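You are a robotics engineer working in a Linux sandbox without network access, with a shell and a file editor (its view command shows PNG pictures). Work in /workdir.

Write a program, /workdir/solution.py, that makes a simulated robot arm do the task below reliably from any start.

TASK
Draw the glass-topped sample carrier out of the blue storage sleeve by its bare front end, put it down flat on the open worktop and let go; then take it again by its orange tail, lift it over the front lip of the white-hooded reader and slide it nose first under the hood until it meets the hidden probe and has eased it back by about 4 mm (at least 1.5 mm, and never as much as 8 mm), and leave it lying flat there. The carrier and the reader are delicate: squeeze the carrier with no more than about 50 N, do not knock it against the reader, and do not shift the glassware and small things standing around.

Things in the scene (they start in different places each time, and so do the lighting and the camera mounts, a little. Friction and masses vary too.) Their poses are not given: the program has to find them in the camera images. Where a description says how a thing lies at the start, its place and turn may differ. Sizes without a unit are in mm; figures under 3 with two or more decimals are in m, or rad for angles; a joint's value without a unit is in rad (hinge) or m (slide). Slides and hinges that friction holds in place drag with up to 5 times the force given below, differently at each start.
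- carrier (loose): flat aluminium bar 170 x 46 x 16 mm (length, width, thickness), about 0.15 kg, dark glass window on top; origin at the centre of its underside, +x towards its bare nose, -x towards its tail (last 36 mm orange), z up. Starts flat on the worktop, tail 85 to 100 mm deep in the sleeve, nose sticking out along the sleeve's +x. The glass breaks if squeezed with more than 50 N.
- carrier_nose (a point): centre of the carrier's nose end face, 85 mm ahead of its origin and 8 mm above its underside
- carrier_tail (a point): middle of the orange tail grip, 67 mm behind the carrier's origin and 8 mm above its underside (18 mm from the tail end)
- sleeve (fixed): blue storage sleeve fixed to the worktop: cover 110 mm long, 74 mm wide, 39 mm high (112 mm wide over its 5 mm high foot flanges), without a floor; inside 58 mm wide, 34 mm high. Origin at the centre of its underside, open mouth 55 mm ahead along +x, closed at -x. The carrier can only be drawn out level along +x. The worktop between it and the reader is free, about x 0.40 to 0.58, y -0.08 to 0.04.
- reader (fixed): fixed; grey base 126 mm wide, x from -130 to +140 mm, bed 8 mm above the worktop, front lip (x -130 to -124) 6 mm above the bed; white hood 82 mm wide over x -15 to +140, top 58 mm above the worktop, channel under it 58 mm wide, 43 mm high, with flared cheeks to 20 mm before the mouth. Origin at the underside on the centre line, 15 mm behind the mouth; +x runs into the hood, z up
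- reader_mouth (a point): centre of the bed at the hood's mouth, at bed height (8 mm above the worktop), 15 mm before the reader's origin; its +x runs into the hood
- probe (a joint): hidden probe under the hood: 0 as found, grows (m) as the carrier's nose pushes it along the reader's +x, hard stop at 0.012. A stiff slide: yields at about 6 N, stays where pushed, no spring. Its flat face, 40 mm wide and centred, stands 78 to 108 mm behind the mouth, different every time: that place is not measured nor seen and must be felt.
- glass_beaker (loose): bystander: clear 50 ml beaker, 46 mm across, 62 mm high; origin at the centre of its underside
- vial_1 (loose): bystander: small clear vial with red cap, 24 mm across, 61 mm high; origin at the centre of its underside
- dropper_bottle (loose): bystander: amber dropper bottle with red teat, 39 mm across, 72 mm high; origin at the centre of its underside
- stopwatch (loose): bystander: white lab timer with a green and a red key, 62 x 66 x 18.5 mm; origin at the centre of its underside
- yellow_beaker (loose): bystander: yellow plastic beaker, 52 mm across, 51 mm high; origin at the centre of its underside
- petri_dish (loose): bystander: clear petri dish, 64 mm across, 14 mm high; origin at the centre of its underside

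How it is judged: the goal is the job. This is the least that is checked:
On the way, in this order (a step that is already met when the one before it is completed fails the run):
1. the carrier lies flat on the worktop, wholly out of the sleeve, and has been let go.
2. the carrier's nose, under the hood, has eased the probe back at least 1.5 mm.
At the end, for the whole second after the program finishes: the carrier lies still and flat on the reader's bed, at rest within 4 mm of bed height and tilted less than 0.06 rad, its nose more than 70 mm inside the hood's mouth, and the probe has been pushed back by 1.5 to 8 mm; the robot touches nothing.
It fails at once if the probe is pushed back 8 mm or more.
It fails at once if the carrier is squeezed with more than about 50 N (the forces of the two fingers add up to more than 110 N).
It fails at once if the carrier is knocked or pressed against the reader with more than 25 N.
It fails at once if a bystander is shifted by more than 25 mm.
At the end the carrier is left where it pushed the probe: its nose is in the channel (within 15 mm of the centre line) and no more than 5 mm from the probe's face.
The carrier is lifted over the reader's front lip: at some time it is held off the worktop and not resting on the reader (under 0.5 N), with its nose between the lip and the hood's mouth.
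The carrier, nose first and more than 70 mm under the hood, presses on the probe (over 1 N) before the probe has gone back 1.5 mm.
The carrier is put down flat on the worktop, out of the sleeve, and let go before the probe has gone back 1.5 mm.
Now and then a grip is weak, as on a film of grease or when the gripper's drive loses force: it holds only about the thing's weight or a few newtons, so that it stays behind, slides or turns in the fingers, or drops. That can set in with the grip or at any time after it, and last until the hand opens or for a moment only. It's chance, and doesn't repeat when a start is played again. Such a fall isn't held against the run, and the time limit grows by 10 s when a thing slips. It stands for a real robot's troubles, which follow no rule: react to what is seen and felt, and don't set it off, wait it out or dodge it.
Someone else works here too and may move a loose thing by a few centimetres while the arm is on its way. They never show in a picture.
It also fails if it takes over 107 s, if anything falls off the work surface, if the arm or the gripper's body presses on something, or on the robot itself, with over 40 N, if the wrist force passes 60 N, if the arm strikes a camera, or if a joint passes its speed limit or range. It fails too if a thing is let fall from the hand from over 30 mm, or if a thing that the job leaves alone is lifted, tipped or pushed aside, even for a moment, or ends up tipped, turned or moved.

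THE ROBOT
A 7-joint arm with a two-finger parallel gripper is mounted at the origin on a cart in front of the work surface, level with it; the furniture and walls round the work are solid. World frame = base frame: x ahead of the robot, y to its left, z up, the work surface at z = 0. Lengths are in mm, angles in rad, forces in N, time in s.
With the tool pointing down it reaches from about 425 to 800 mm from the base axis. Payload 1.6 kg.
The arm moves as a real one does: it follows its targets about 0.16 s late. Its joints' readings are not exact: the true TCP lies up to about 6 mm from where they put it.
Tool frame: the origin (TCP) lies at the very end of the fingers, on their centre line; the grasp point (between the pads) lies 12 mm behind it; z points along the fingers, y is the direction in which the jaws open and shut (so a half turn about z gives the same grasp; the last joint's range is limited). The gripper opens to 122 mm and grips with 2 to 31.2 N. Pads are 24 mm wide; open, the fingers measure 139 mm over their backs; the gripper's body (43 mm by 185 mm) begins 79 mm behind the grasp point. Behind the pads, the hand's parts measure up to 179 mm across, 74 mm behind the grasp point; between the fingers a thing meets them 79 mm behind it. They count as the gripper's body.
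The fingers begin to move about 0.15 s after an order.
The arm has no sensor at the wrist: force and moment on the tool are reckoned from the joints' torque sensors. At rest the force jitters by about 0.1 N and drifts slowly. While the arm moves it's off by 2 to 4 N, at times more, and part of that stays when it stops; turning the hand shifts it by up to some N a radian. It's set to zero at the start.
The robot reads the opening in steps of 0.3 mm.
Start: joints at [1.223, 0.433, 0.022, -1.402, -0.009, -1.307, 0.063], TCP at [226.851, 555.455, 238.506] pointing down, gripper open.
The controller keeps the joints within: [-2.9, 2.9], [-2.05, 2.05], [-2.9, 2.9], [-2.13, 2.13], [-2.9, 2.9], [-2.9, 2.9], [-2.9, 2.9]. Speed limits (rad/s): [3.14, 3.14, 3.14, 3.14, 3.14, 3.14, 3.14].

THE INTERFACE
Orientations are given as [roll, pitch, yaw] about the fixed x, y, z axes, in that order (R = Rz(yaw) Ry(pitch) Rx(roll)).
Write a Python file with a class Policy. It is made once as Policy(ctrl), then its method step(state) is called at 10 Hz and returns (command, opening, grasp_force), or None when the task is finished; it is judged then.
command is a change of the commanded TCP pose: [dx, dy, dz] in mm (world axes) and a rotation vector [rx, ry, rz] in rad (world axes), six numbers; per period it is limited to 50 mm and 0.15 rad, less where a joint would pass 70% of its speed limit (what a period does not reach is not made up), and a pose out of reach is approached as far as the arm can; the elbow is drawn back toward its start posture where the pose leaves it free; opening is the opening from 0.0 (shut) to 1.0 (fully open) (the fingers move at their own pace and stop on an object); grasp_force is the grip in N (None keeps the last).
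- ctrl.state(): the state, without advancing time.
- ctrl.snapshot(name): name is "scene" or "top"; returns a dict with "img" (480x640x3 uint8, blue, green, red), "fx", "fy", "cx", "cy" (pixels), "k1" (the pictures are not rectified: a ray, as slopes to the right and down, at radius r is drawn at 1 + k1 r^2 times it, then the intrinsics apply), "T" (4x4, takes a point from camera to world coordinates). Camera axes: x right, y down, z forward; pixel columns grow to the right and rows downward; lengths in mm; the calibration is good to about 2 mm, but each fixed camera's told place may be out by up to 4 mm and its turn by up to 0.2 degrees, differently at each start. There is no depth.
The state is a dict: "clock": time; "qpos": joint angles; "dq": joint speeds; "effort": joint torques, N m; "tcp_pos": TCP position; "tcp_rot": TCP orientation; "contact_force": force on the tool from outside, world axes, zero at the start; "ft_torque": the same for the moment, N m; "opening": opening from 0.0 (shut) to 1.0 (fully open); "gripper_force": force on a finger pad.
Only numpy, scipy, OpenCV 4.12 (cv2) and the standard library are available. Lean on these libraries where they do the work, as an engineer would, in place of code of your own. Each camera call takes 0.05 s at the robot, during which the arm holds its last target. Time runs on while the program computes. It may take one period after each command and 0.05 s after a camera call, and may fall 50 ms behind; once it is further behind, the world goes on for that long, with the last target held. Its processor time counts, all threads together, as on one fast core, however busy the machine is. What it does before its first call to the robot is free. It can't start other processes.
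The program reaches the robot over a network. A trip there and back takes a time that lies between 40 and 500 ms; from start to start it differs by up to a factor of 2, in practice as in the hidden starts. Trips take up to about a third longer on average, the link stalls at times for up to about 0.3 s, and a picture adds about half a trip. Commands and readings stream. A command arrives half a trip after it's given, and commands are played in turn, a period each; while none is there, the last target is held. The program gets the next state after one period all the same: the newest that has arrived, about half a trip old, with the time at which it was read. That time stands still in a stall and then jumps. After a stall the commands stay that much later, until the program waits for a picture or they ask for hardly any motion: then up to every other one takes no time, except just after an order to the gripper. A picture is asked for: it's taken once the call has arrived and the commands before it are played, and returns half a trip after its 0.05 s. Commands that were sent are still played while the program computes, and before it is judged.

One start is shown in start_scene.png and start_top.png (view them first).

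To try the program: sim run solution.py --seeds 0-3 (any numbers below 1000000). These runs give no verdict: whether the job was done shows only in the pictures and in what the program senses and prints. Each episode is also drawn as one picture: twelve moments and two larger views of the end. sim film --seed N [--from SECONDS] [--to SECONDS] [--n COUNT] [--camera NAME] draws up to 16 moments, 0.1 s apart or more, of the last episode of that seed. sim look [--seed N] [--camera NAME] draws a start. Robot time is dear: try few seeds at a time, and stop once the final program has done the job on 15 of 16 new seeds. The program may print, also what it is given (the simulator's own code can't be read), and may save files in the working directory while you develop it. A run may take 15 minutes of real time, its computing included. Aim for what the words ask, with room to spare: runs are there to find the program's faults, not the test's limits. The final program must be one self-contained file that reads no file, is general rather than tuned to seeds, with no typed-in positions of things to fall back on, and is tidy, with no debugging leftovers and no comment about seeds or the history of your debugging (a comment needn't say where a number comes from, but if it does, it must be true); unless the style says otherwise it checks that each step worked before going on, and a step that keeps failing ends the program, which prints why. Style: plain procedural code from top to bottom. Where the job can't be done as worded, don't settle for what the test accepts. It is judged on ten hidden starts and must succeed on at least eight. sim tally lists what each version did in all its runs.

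View /workdir/start_scene.png

View /workdir/start_top.png

```bash
cd /workdir; ls -la; sim --help; nproc; python3 -c "import cv2,scipy,numpy;print(cv2.__version__,scipy.__version__,numpy.__version__)"
```

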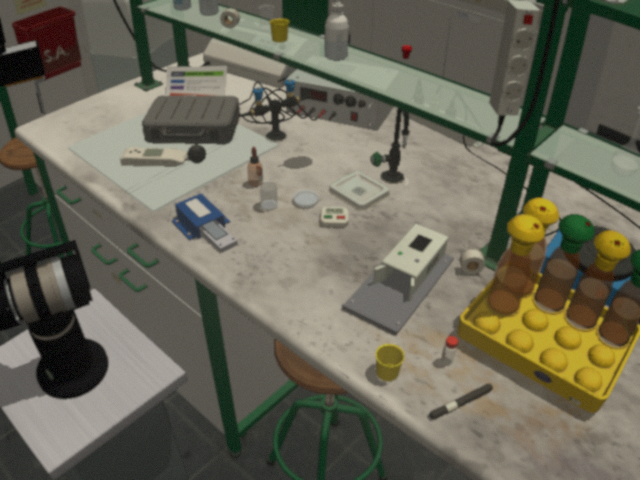

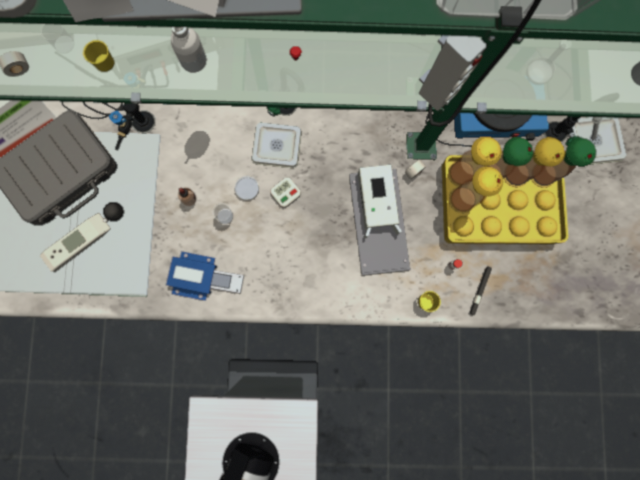

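```text
total 804
drwxr-xr-x  3 agent agent   4096 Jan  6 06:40 .
drwxr-xr-x 23 root  root    4096 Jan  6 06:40 ..
drwxr-xr-x  2 agent agent   4096 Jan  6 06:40 pics
-rw-r--r--  1 agent agent 484703 Jan  1  1970 start_scene.png
-rw-r--r--  1 agent agent 321373 Jan  1  1970 start_top.png
usage: sim [-h] {run,look,film,tally} ...

positional arguments:
  {run,look,film,tally}

options:
  -h, --help            show this help message and exit
4
4.12.0 1.16.1 2.3.5
```

```bash
cd /workdir; for c in run look film tally; do sim $c --help; done; ls pics; python3 -c "import matplotlib; print(matplotlib.__version__)"
```

```text
usage: sim run [-h] [--seeds SEEDS] [--film] program

positional arguments:
  program

options:
  -h, --help     show this help message and exit
  --seeds SEEDS
  --film
usage: sim look [-h] [--seed SEED] [--camera CAMERA]

options:
  -h, --help       show this help message and exit
  --seed SEED
  --camera CAMERA
usage: sim film [-h] [--seed SEED] [--from START] [--to STOP] [--n N]
                [--camera CAMERA]

options:
  -h, --help       show this help message and exit
  --seed SEED
  --from START
  --to STOP
  --n N
  --camera CAMERA
usage: sim tally [-h] [program]

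positional arguments:
  program

options:
  -h, --help  show this help message and exit
Traceback (most recent call last):
  File "<string>", line 1, in <module>
    import matplotlib; print(matplotlib.__version__)
    ^^^^^^^^^^^^^^^^^
ModuleNotFoundError: No module named 'matplotlib'
```

```bash
cd /workdir; mkdir -p d; cat > grab.py <<'E'
import pickle,time,numpy as np,os
class Policy:
    def __init__(s,ctrl):
        s.c=ctrl
        st=ctrl.state(); print(st)
        out={'state':st}
        for n in ('top','scene'):
            out[n]=[ctrl.snapshot(n) for _ in range(3)]
            print(n,{k:v for k,v in out[n][0].items() if k!='img'},ctrl.state()['clock'])
        i=len(os.listdir('/workdir/d'))
        pickle.dump(out,open('/workdir/d/s_%d_%d.pkl'%(time.time()*1000,os.getpid()),'wb'))
    def step(s,st): return None
E
time sim run grab.py --seeds 0-1; ls d pics; time sim look --seed 2
```

```text
seed 0: ran (3.15 s)
  peaks (forces smoothed over 0.04 s; joint_speed as a share of its limit): {'wrist_N': 0.04, 'joint_speed': 0.0}
  printed:
    {'clock': 0.0, 'qpos': array([ 1.22172864,  0.43310567,  0.02596267, -1.40205402, -0.0060082 ,
           -1.30377494,  0.06472249]), 'dq': array([-0.00494765, -0.00335179, -0.00435535,  0.00105761, -0.00076576,
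            0.00545946,  0.00121054]), 'effort': array([-1.70882368e-01, -2.57079765e+01, -9.28713049e-01,  1.07473230e+01,
           -4.11170945e-01, -1.88462730e-01,  3.93625759e-03]), 'tcp_pos': array([225.14997755, 557.22371006, 238.08158262]), 'tcp_rot': array([-3.13632665e+00, -2.46348767e-03,  1.18212810e+00]), 'contact_force': array([0., 0., 0.]), 'ft_torque': array([-0.00217493, -0.00140682, -0.00327143]), 'gripper_force': 0.0, 'opening': 0.999737532808399}
    top {'fx': 521.6532527226434, 'fy': 521.6532527226434, 'cx': 312.7471973214747, 'cy': 232.2542310177025, 'k1': -0.016072687171720227, 'T': array([[ 4.03655501e-03, -9.87135840e-01,  1.59832850e-01,
             3.57427420e+02],
           [-9.99989118e-01, -4.35847207e-03, -1.66356852e-03,
            -1.23391311e+02],
           [ 2.33879512e-03, -1.59824396e-01, -9.87142691e-01,
             1.33762932e+03],
           [ 0.00000000e+00,  0.00000000e+00,  0.00000000e+00,
             1.00000000e+00]])} 0.85
    scene {'fx': 578.9041496099958, 'fy': 578.9041496099958, 'cx': 321.97095408495943, 'cy': 240.25855295566024, 'k1': -0.1910574274915769, 'T': array([[ 6.43046510e-01, -5.08651457e-01,  5.72507538e-01,
            -1.59563777e+02],
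           [-7.65433747e-01, -4.02924984e-01,  5.01759541e-01,
            -7.69582418e+02],
           [-2.45431315e-02, -7.60871311e-01, -6.48438495e-01,
             8.32141467e+02],
           [ 0.00000000e+00,  0.00000000e+00,  0.00000000e+00,
             1.00000000e+00]])} 1.7667
seed 1: ran (2.56 s)
  peaks (forces smoothed over 0.04 s; joint_speed as a share of its limit): {'wrist_N': 0.04, 'joint_speed': 0.0}
  printed:
    {'clock': 0.0, 'qpos': array([ 1.22175819,  0.43313275,  0.02592147, -1.40208343, -0.00599985,
           -1.3036968 ,  0.06466409]), 'dq': array([-0.00441754, -0.0020055 ,  0.00256093,  0.0041937 , -0.00031071,
            0.00270779,  0.00224912]), 'effort': array([-1.70308223e-01, -2.57037043e+01, -9.26659257e-01,  1.07524086e+01,
           -4.07365342e-01, -1.86821914e-01,  3.86936675e-03]), 'tcp_pos': array([225.15454615, 557.23267331, 238.0550746 ]), 'tcp_rot': array([-3.13633391e+00, -2.48552562e-03,  1.18217640e+00]), 'contact_force': array([0., 0., 0.]), 'ft_torque': array([ 0.00322828, -0.00738617,  0.00218527]), 'gripper_force': 0.0, 'opening': 0.999737532808399}
    top {'fx': 521.6532527226434, 'fy': 521.6532527226434, 'cx': 312.7471973214747, 'cy': 232.2542310177025, 'k1': -0.016072687171720227, 'T': array([[-1.92205979e-02, -9.90612660e-01,  1.35340776e-01,
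             3.59677203e+02],
           [-9.99800819e-01,  1.83156741e-02, -7.92836322e-03,
            -1.34836874e+02],
           [ 5.37507942e-03, -1.35466207e-01, -9.90767387e-01,
             1.33473356e+03],
           [ 0.00000000e+00,  0.00000000e+00,  0.00000000e+00,
             1.00000000e+00]])} 0.5833
    scene {'fx': 578.9041496099958, 'fy': 578.9041496099958, 'cx': 321.97095408495943, 'cy': 240.25855295566024, 'k1': -0.1910574274915769, 'T': array([[ 6.51167207e-01, -4.89599376e-01,  5.79891127e-01,
            -1.44257904e+02],
           [-7.58928751e-01, -4.17152982e-01,  5.00010540e-01,
            -7.51781775e+02],
           [-2.90153516e-03, -7.65686516e-01, -6.43207386e-01,
             8.36726032e+02],
           [ 0.00000000e+00,  0.00000000e+00,  0.00000000e+00,
             1.00000000e+00]])} 1.2083
2 run
d:
s_1799217665964_897.pkl
s_1799217666733_899.pkl

pics:
picture: /workdir/pics/look_1.png

real	0m24.661s
user	0m0.032s
sys	0m0.016s

real	0m13.730s
user	0m0.037s
sys	0m0.007s
```

```bash
cd /workdir; sed -i 's/; print(st)//; /print(n,/d' grab.py; sim run grab.py --seeds 2-11 | grep -v peaks; ls d; cat > v.py <<'E'
import pickle,glob,cv2,numpy as np
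fs=sorted(glob.glob('d/s_*.pkl'))
T=[];S=[]
for f in fs:
    d=pickle.load(open(f,'rb'))
    T.append(d['top'][0]['img'][110:330,120:500]);S.append(d['scene'][0]['img'][140:400,130:510])
def grid(L,n): return np.vstack([np.hstack(L[i:i+n]) for i in range(0,len(L),n)])
cv2.imwrite('t.png',cv2.resize(grid(T,3),None,fx=1.5,fy=1.5,interpolation=cv2.INTER_CUBIC));cv2.imwrite('s.png',cv2.resize(grid(S,3),None,fx=1.5,fy=1.5,interpolation=cv2.INTER_CUBIC))
E
python3 v.py
```

View /workdir/t.png

View /workdir/s.png

View /workdir/pics/look_1.png

```text
seed 2: ran (2.78 s, 0.14 s of it while the program computed)
seed 3: ran (2.89 s)
seed 4: ran (2.83 s)
seed 5: ran (2.97 s)
seed 6: ran (2.48 s)
seed 7: ran (2.73 s)
seed 8: ran (2.54 s)
seed 9: ran (2.61 s)
seed 10: ran (2.55 s)
seed 11: ran (2.71 s)
10 run
s_1799217665964_897.pkl
s_1799217666733_899.pkl
s_1799217727427_949.pkl
s_1799217735439_953.pkl
s_1799217736281_952.pkl
s_1799217736955_951.pkl
s_1799217742833_983.pkl
s_1799217749253_991.pkl
s_1799217752767_997.pkl
s_1799217752893_994.pkl
s_1799217755336_1015.pkl
s_1799217759638_1023.pkl
```

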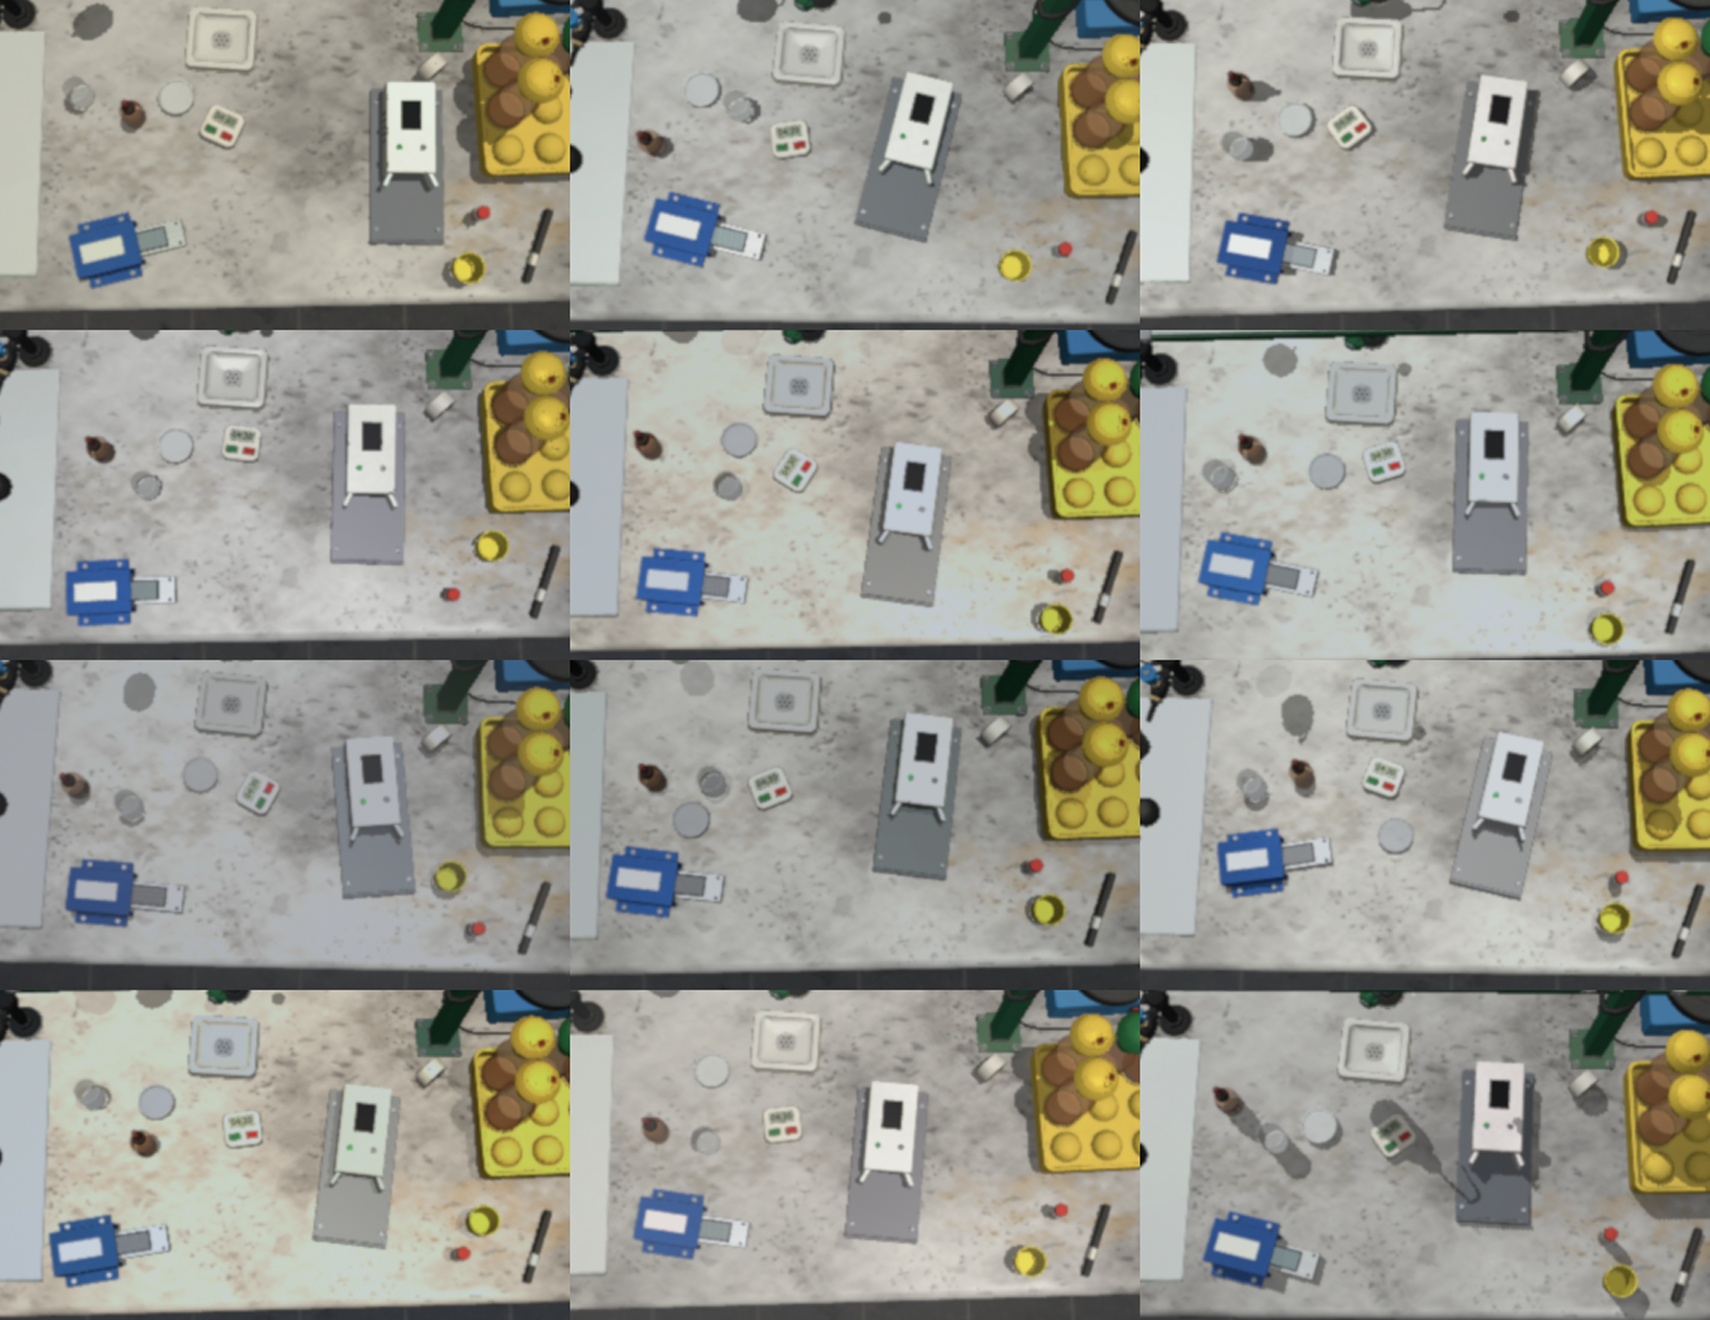

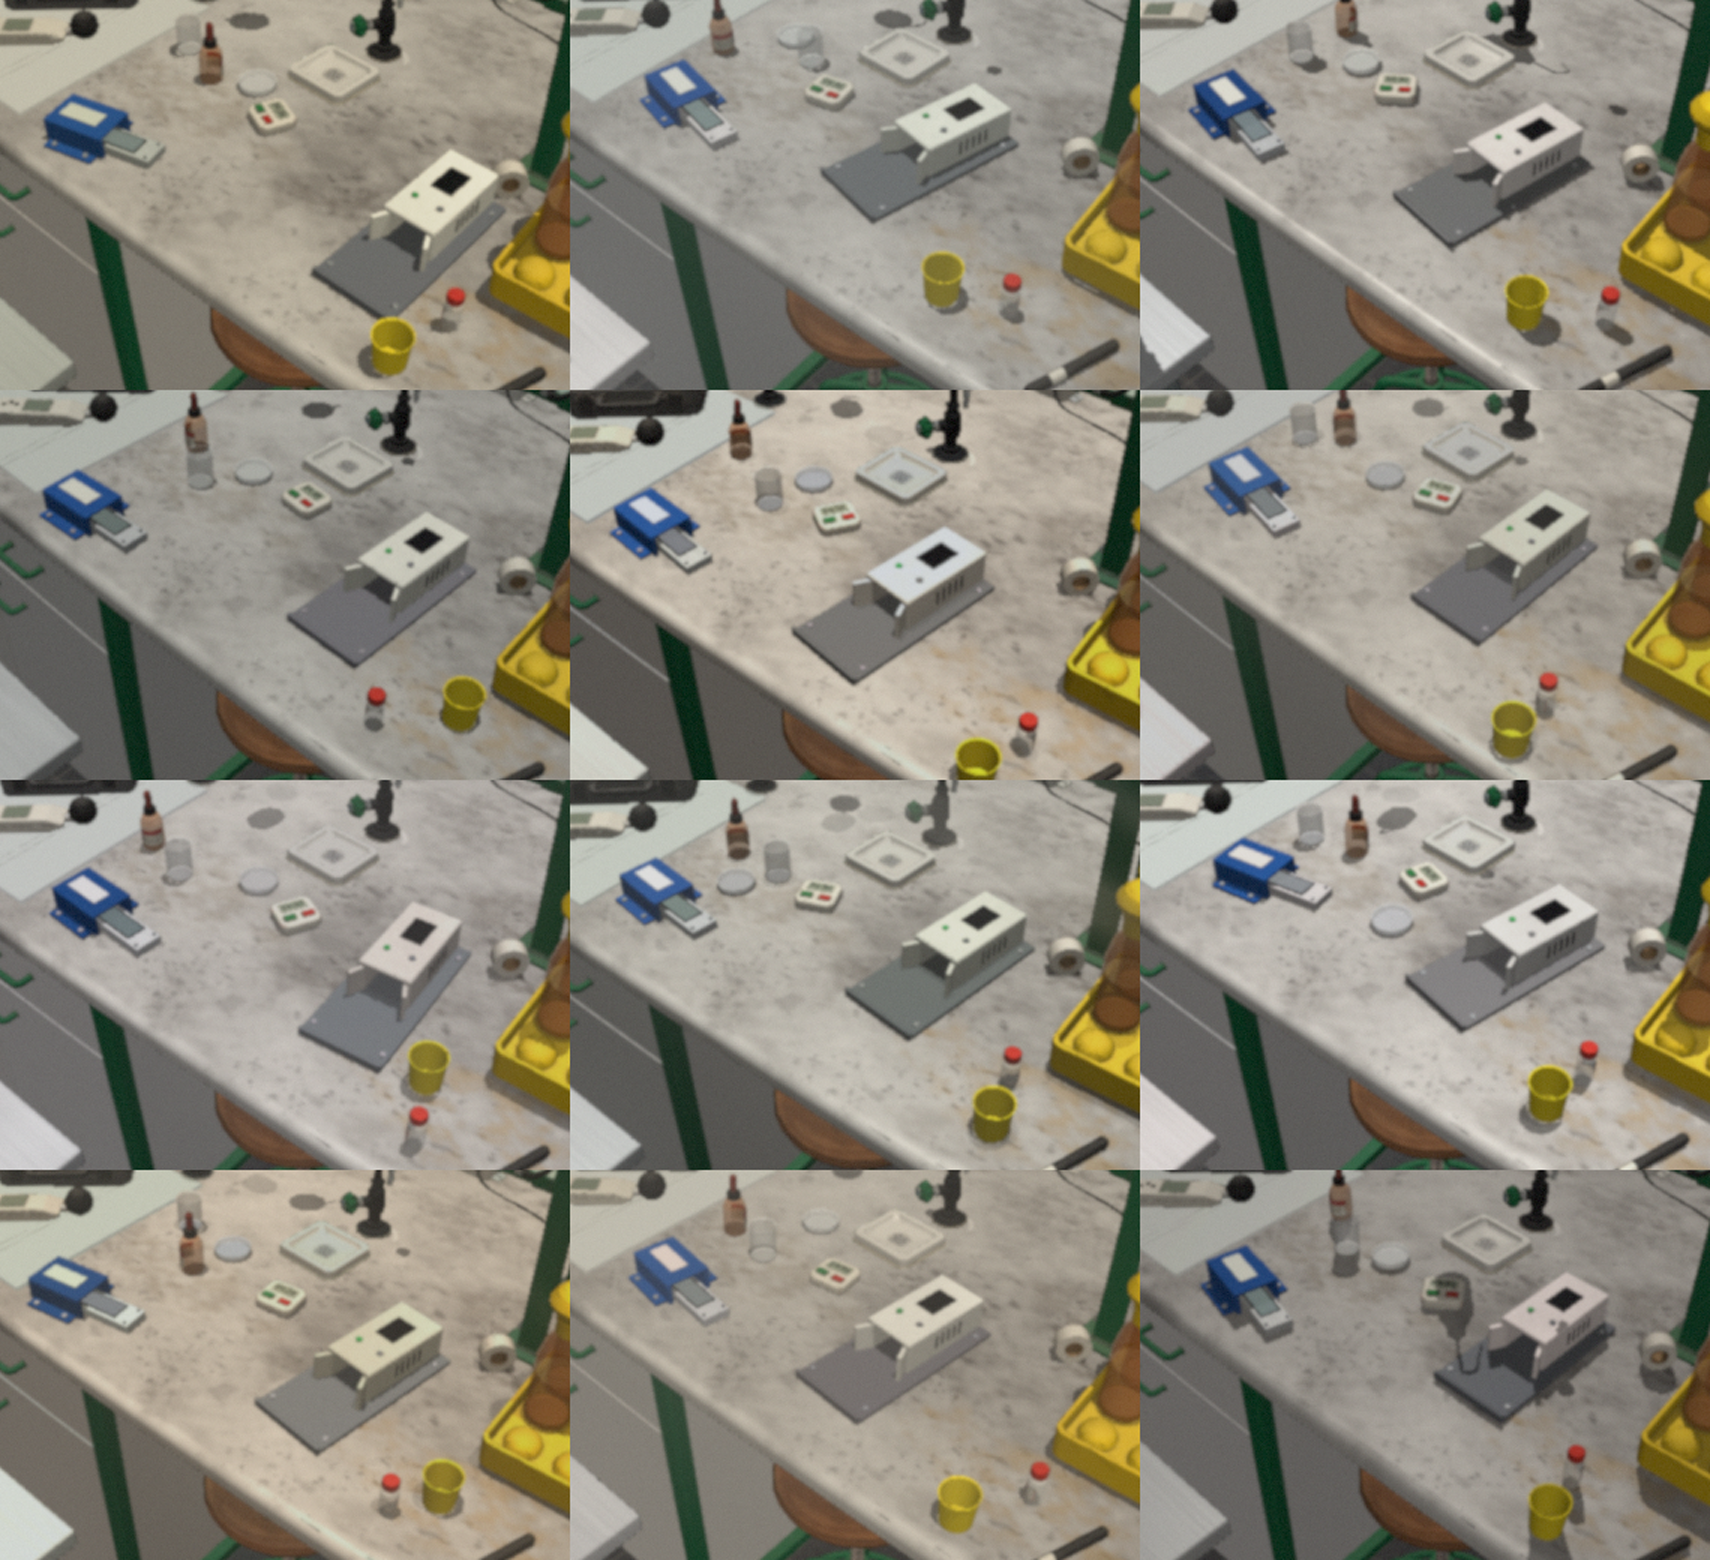

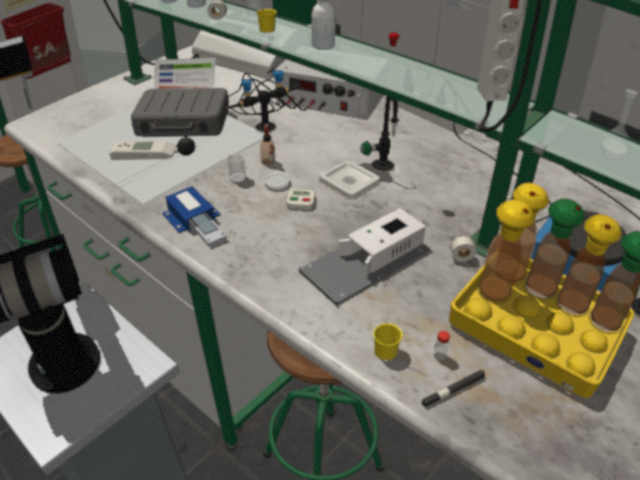

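```bash
cd /workdir; cat > lib.py <<'E'
import pickle,glob,cv2,numpy as np
def project(c,P):
    T=c['T'];q=(np.asarray(P,float)-T[:3,3])@T[:3,:3]
    s=q[...,:2]/q[...,2:];s=s*(1+c['k1']*(s**2).sum(-1,keepdims=True))
    return s*[c['fx'],c['fy']]+[c['cx'],c['cy']]
def ortho(c,cx,cy,z,hx,hy,res,img=None):
    xs=cx-np.arange(-hx,hx,res);ys=cy-np.arange(-hy,hy,res)
    X,Y=np.meshgrid(xs,ys,indexing='ij')
    uv=project(c,np.stack([X,Y,np.full_like(X,z)],-1)).astype(np.float32)
    return cv2.remap(c['img'] if img is None else img,uv[...,0],uv[...,1],cv2.INTER_CUBIC)
def load(): return [pickle.load(open(f,'rb')) for f in sorted(glob.glob('d/s_*.pkl'))]
def avg(L):
    c=dict(L[0]);c['img']=np.mean([x['img'] for x in L],0).round().astype(np.uint8);return c
def grid(L,n): return np.vstack([np.hstack(L[i:i+n]) for i in range(0,len(L),n)])
E
cat > v.py <<'E'
from lib import *
D=load()
d=D[3]
print(np.std(d['top'][0]['img'].astype(float)-d['top'][1]['img'])/1.41,np.std(d['scene'][0]['img'].astype(float)-d['scene'][1]['img'])/1.41)
print([np.abs(d['top'][0]['T']-d['top'][1]['T']).max()])
o=[ortho(avg(d[n]),560,-50,16,230,400,0.5) for n in('top','scene')]
for im in o:
    for x in range(350,800,50): cv2.putText(im,str(x),(0,int((790-x)*2)),0,.5,(0,0,255)); cv2.line(im,(0,(790-x)*2),(20,(790-x)*2),(0,0,255))
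    for y in range(-400,350,50): cv2.putText(im,str(y),((350-y)*2,30),0,.5,(0,0,255));cv2.line(im,((350-y)*2,0),((350-y)*2,20),(0,0,255))
cv2.imwrite('t.png',np.vstack(o))
E
python3 v.py
```

View /workdir/t.png

```text
0.4263103608473865 2.0782400036066453
[np.float64(0.0)]
```

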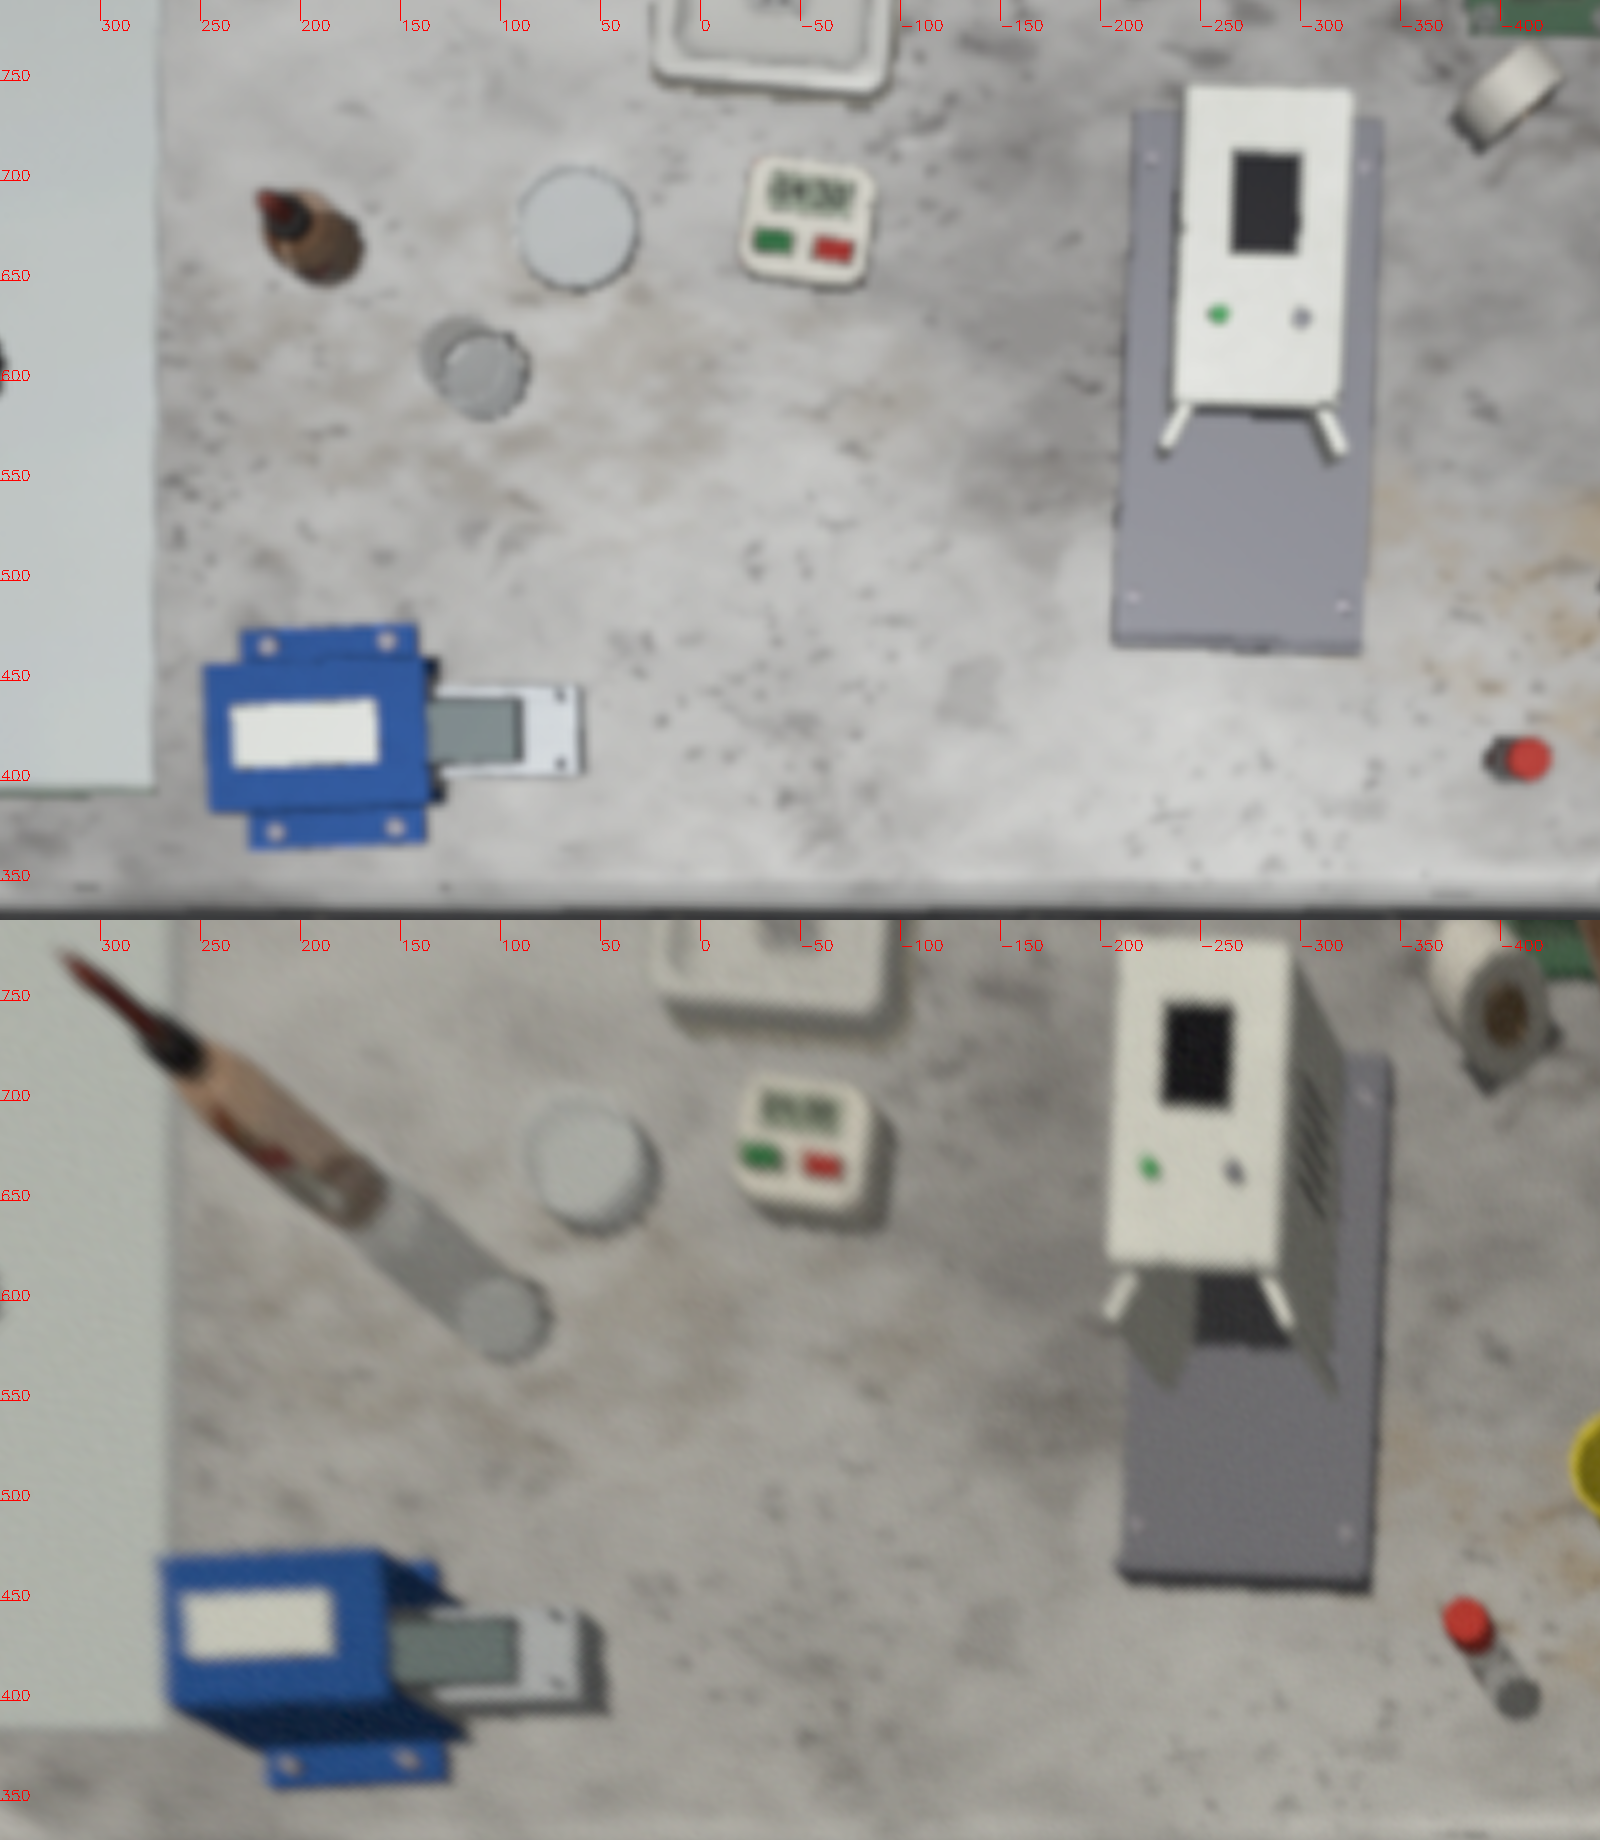

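```bash
cd /workdir; cat > v.py <<'E'
from lib import *
import time
D=load()
def local(c,pose,z,x0,x1,hy,res,img=None):
    X,Y=np.meshgrid(np.arange(x0,x1,res),-np.arange(-hy,hy+1e-6,res))
    co,si=np.cos(pose[2]),np.sin(pose[2])
    uv=project(c,np.stack([pose[0]+co*X-si*Y,pose[1]+si*X+co*Y,np.full_like(X,z)],-1,dtype=float)).astype(np.float32)
    return cv2.remap(c['img'] if img is None else img,uv[...,0],uv[...,1],cv2.INTER_CUBIC)
R=[];S=[];C=[];B=[]
for d in D:
    c=avg(d['top'])
    o=ortho(c,560,-50,58,230,400,0.5); g=cv2.cvtColor(o,cv2.COLOR_BGR2GRAY)
    m=(g<70).astype(np.uint8);m[:,:950]=0;m[:,1500:]=0
    n,l,st,ce=cv2.connectedComponentsWithStats(m)
    i=min(range(1,n),key=lambda i:abs(st[i,4]/4-1600))
    w=np.median(g[int(ce[i,1])+70:int(ce[i,1])+90,int(ce[i,0])-20:int(ce[i,0])+20])
    m=(g>w*.88).astype(np.uint8); m=cv2.morphologyEx(m,cv2.MORPH_OPEN,np.ones((9,9)))
    ys,xs=np.nonzero(l==i);P=np.c_[790-ys*.5,350-xs*.5]
    r=cv2.minAreaRect(P.astype(np.float32));a=np.radians(r[2]);a=(a+np.pi/4)%(np.pi/2)-np.pi/4
    p=[*P.mean(0),a];R.append(local(c,p,58,-230,90,80,.25));B.append(local(c,p,8,-230,90,80,.25))
    o=ortho(c,560,-50,39,230,400,0.5).astype(float);b=(o[...,0]-o[...,2])>45
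    from scipy import ndimage as ni
    h=ni.binary_fill_holes(b)&~b;l,n=ni.label(h);i=np.argmax(np.bincount(l.ravel())[1:])+1
    ys,xs=np.nonzero(l==i);P=np.c_[790-ys*.5,350-xs*.5];v=np.linalg.eigh(np.cov(P.T))[1][:,1];v*=-np.sign(v[1])
    q=[*P.mean(0),np.arctan2(v[1],v[0])];S.append(local(c,q,39,-100,220,70,.25));C.append(local(c,q,16,-100,220,70,.25))
    print(np.round(p,2),np.round(r[1],1),np.round(q,2))
def tick(im,x0,hy):
    im=im.astype(np.uint8)
    for x in range(x0,x0+320,10): cv2.line(im,((x-x0)*4,0),((x-x0)*4,8),(0,0,255));cv2.putText(im,str(x),((x-x0)*4,20),0,.3,(0,0,255))
    for y in range(-hy,hy,10): cv2.line(im,(0,(hy-y)*4),(8,(hy-y)*4),(0,0,255));cv2.putText(im,str(y),(10,(hy-y)*4),0,.3,(0,0,255))
    return im
cv2.imwrite('t.png',np.vstack([tick(np.mean(R,0),-230,80),tick(np.mean(S,0),-100,70),tick(C[3],-100,70)]))
E
python3 v.py
```

View /workdir/t.png

```text
[ 6.4680e+02 -3.5007e+02 -3.0000e-02] [28.7 44.6] [432.94 166.9   -1.35]
[ 333.64 -223.07    0.  ] [199.5   7. ] [495.32 177.19  -1.82]
[ 333.52 -260.99    0.  ] [274.5   7. ] [453.91 170.13  -1.78]
[ 332.57 -263.3     0.  ] [274.5   5. ] [422.27 191.86  -1.53]
[ 6.1909e+02 -2.3557e+02 -1.5000e-01] [28.7 45. ] [451.86 186.27  -1.68]
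[ 6.8475e+02 -2.5999e+02 -5.0000e-02] [29.3 45.1] [496.42 183.1   -1.78]
[ 332.66 -264.59    0.  ] [274.5   5. ] [459.17 179.17  -1.63]
[ 7.0574e+02 -2.7394e+02 -1.5000e-01] [30.3 46.7] [491.68 205.12  -1.71]
[ 6.9020e+02 -2.6699e+02 -2.2000e-01] [27.8 44.4] [528.36 188.98  -1.43]
[ 6.5204e+02 -2.7805e+02 -1.5000e-01] [29.  45.1] [441.9  206.08  -1.43]
[ 6.513e+02 -2.176e+02 -1.000e-01] [27.7 43.3] [480.24 173.    -1.75]
[ 7.0468e+02 -2.5250e+02 -5.0000e-02] [28.4 45.1] [445.9  181.29  -1.81]
numpy/_core/fromnumeric.py:3860: RuntimeWarning: Mean of empty slice.
  return _methods._mean(a, axis=axis, dtype=dtype,
numpy/_core/_methods.py:144: RuntimeWarning: invalid value encountered in scalar divide
  ret = ret.dtype.type(ret / rcount)
```

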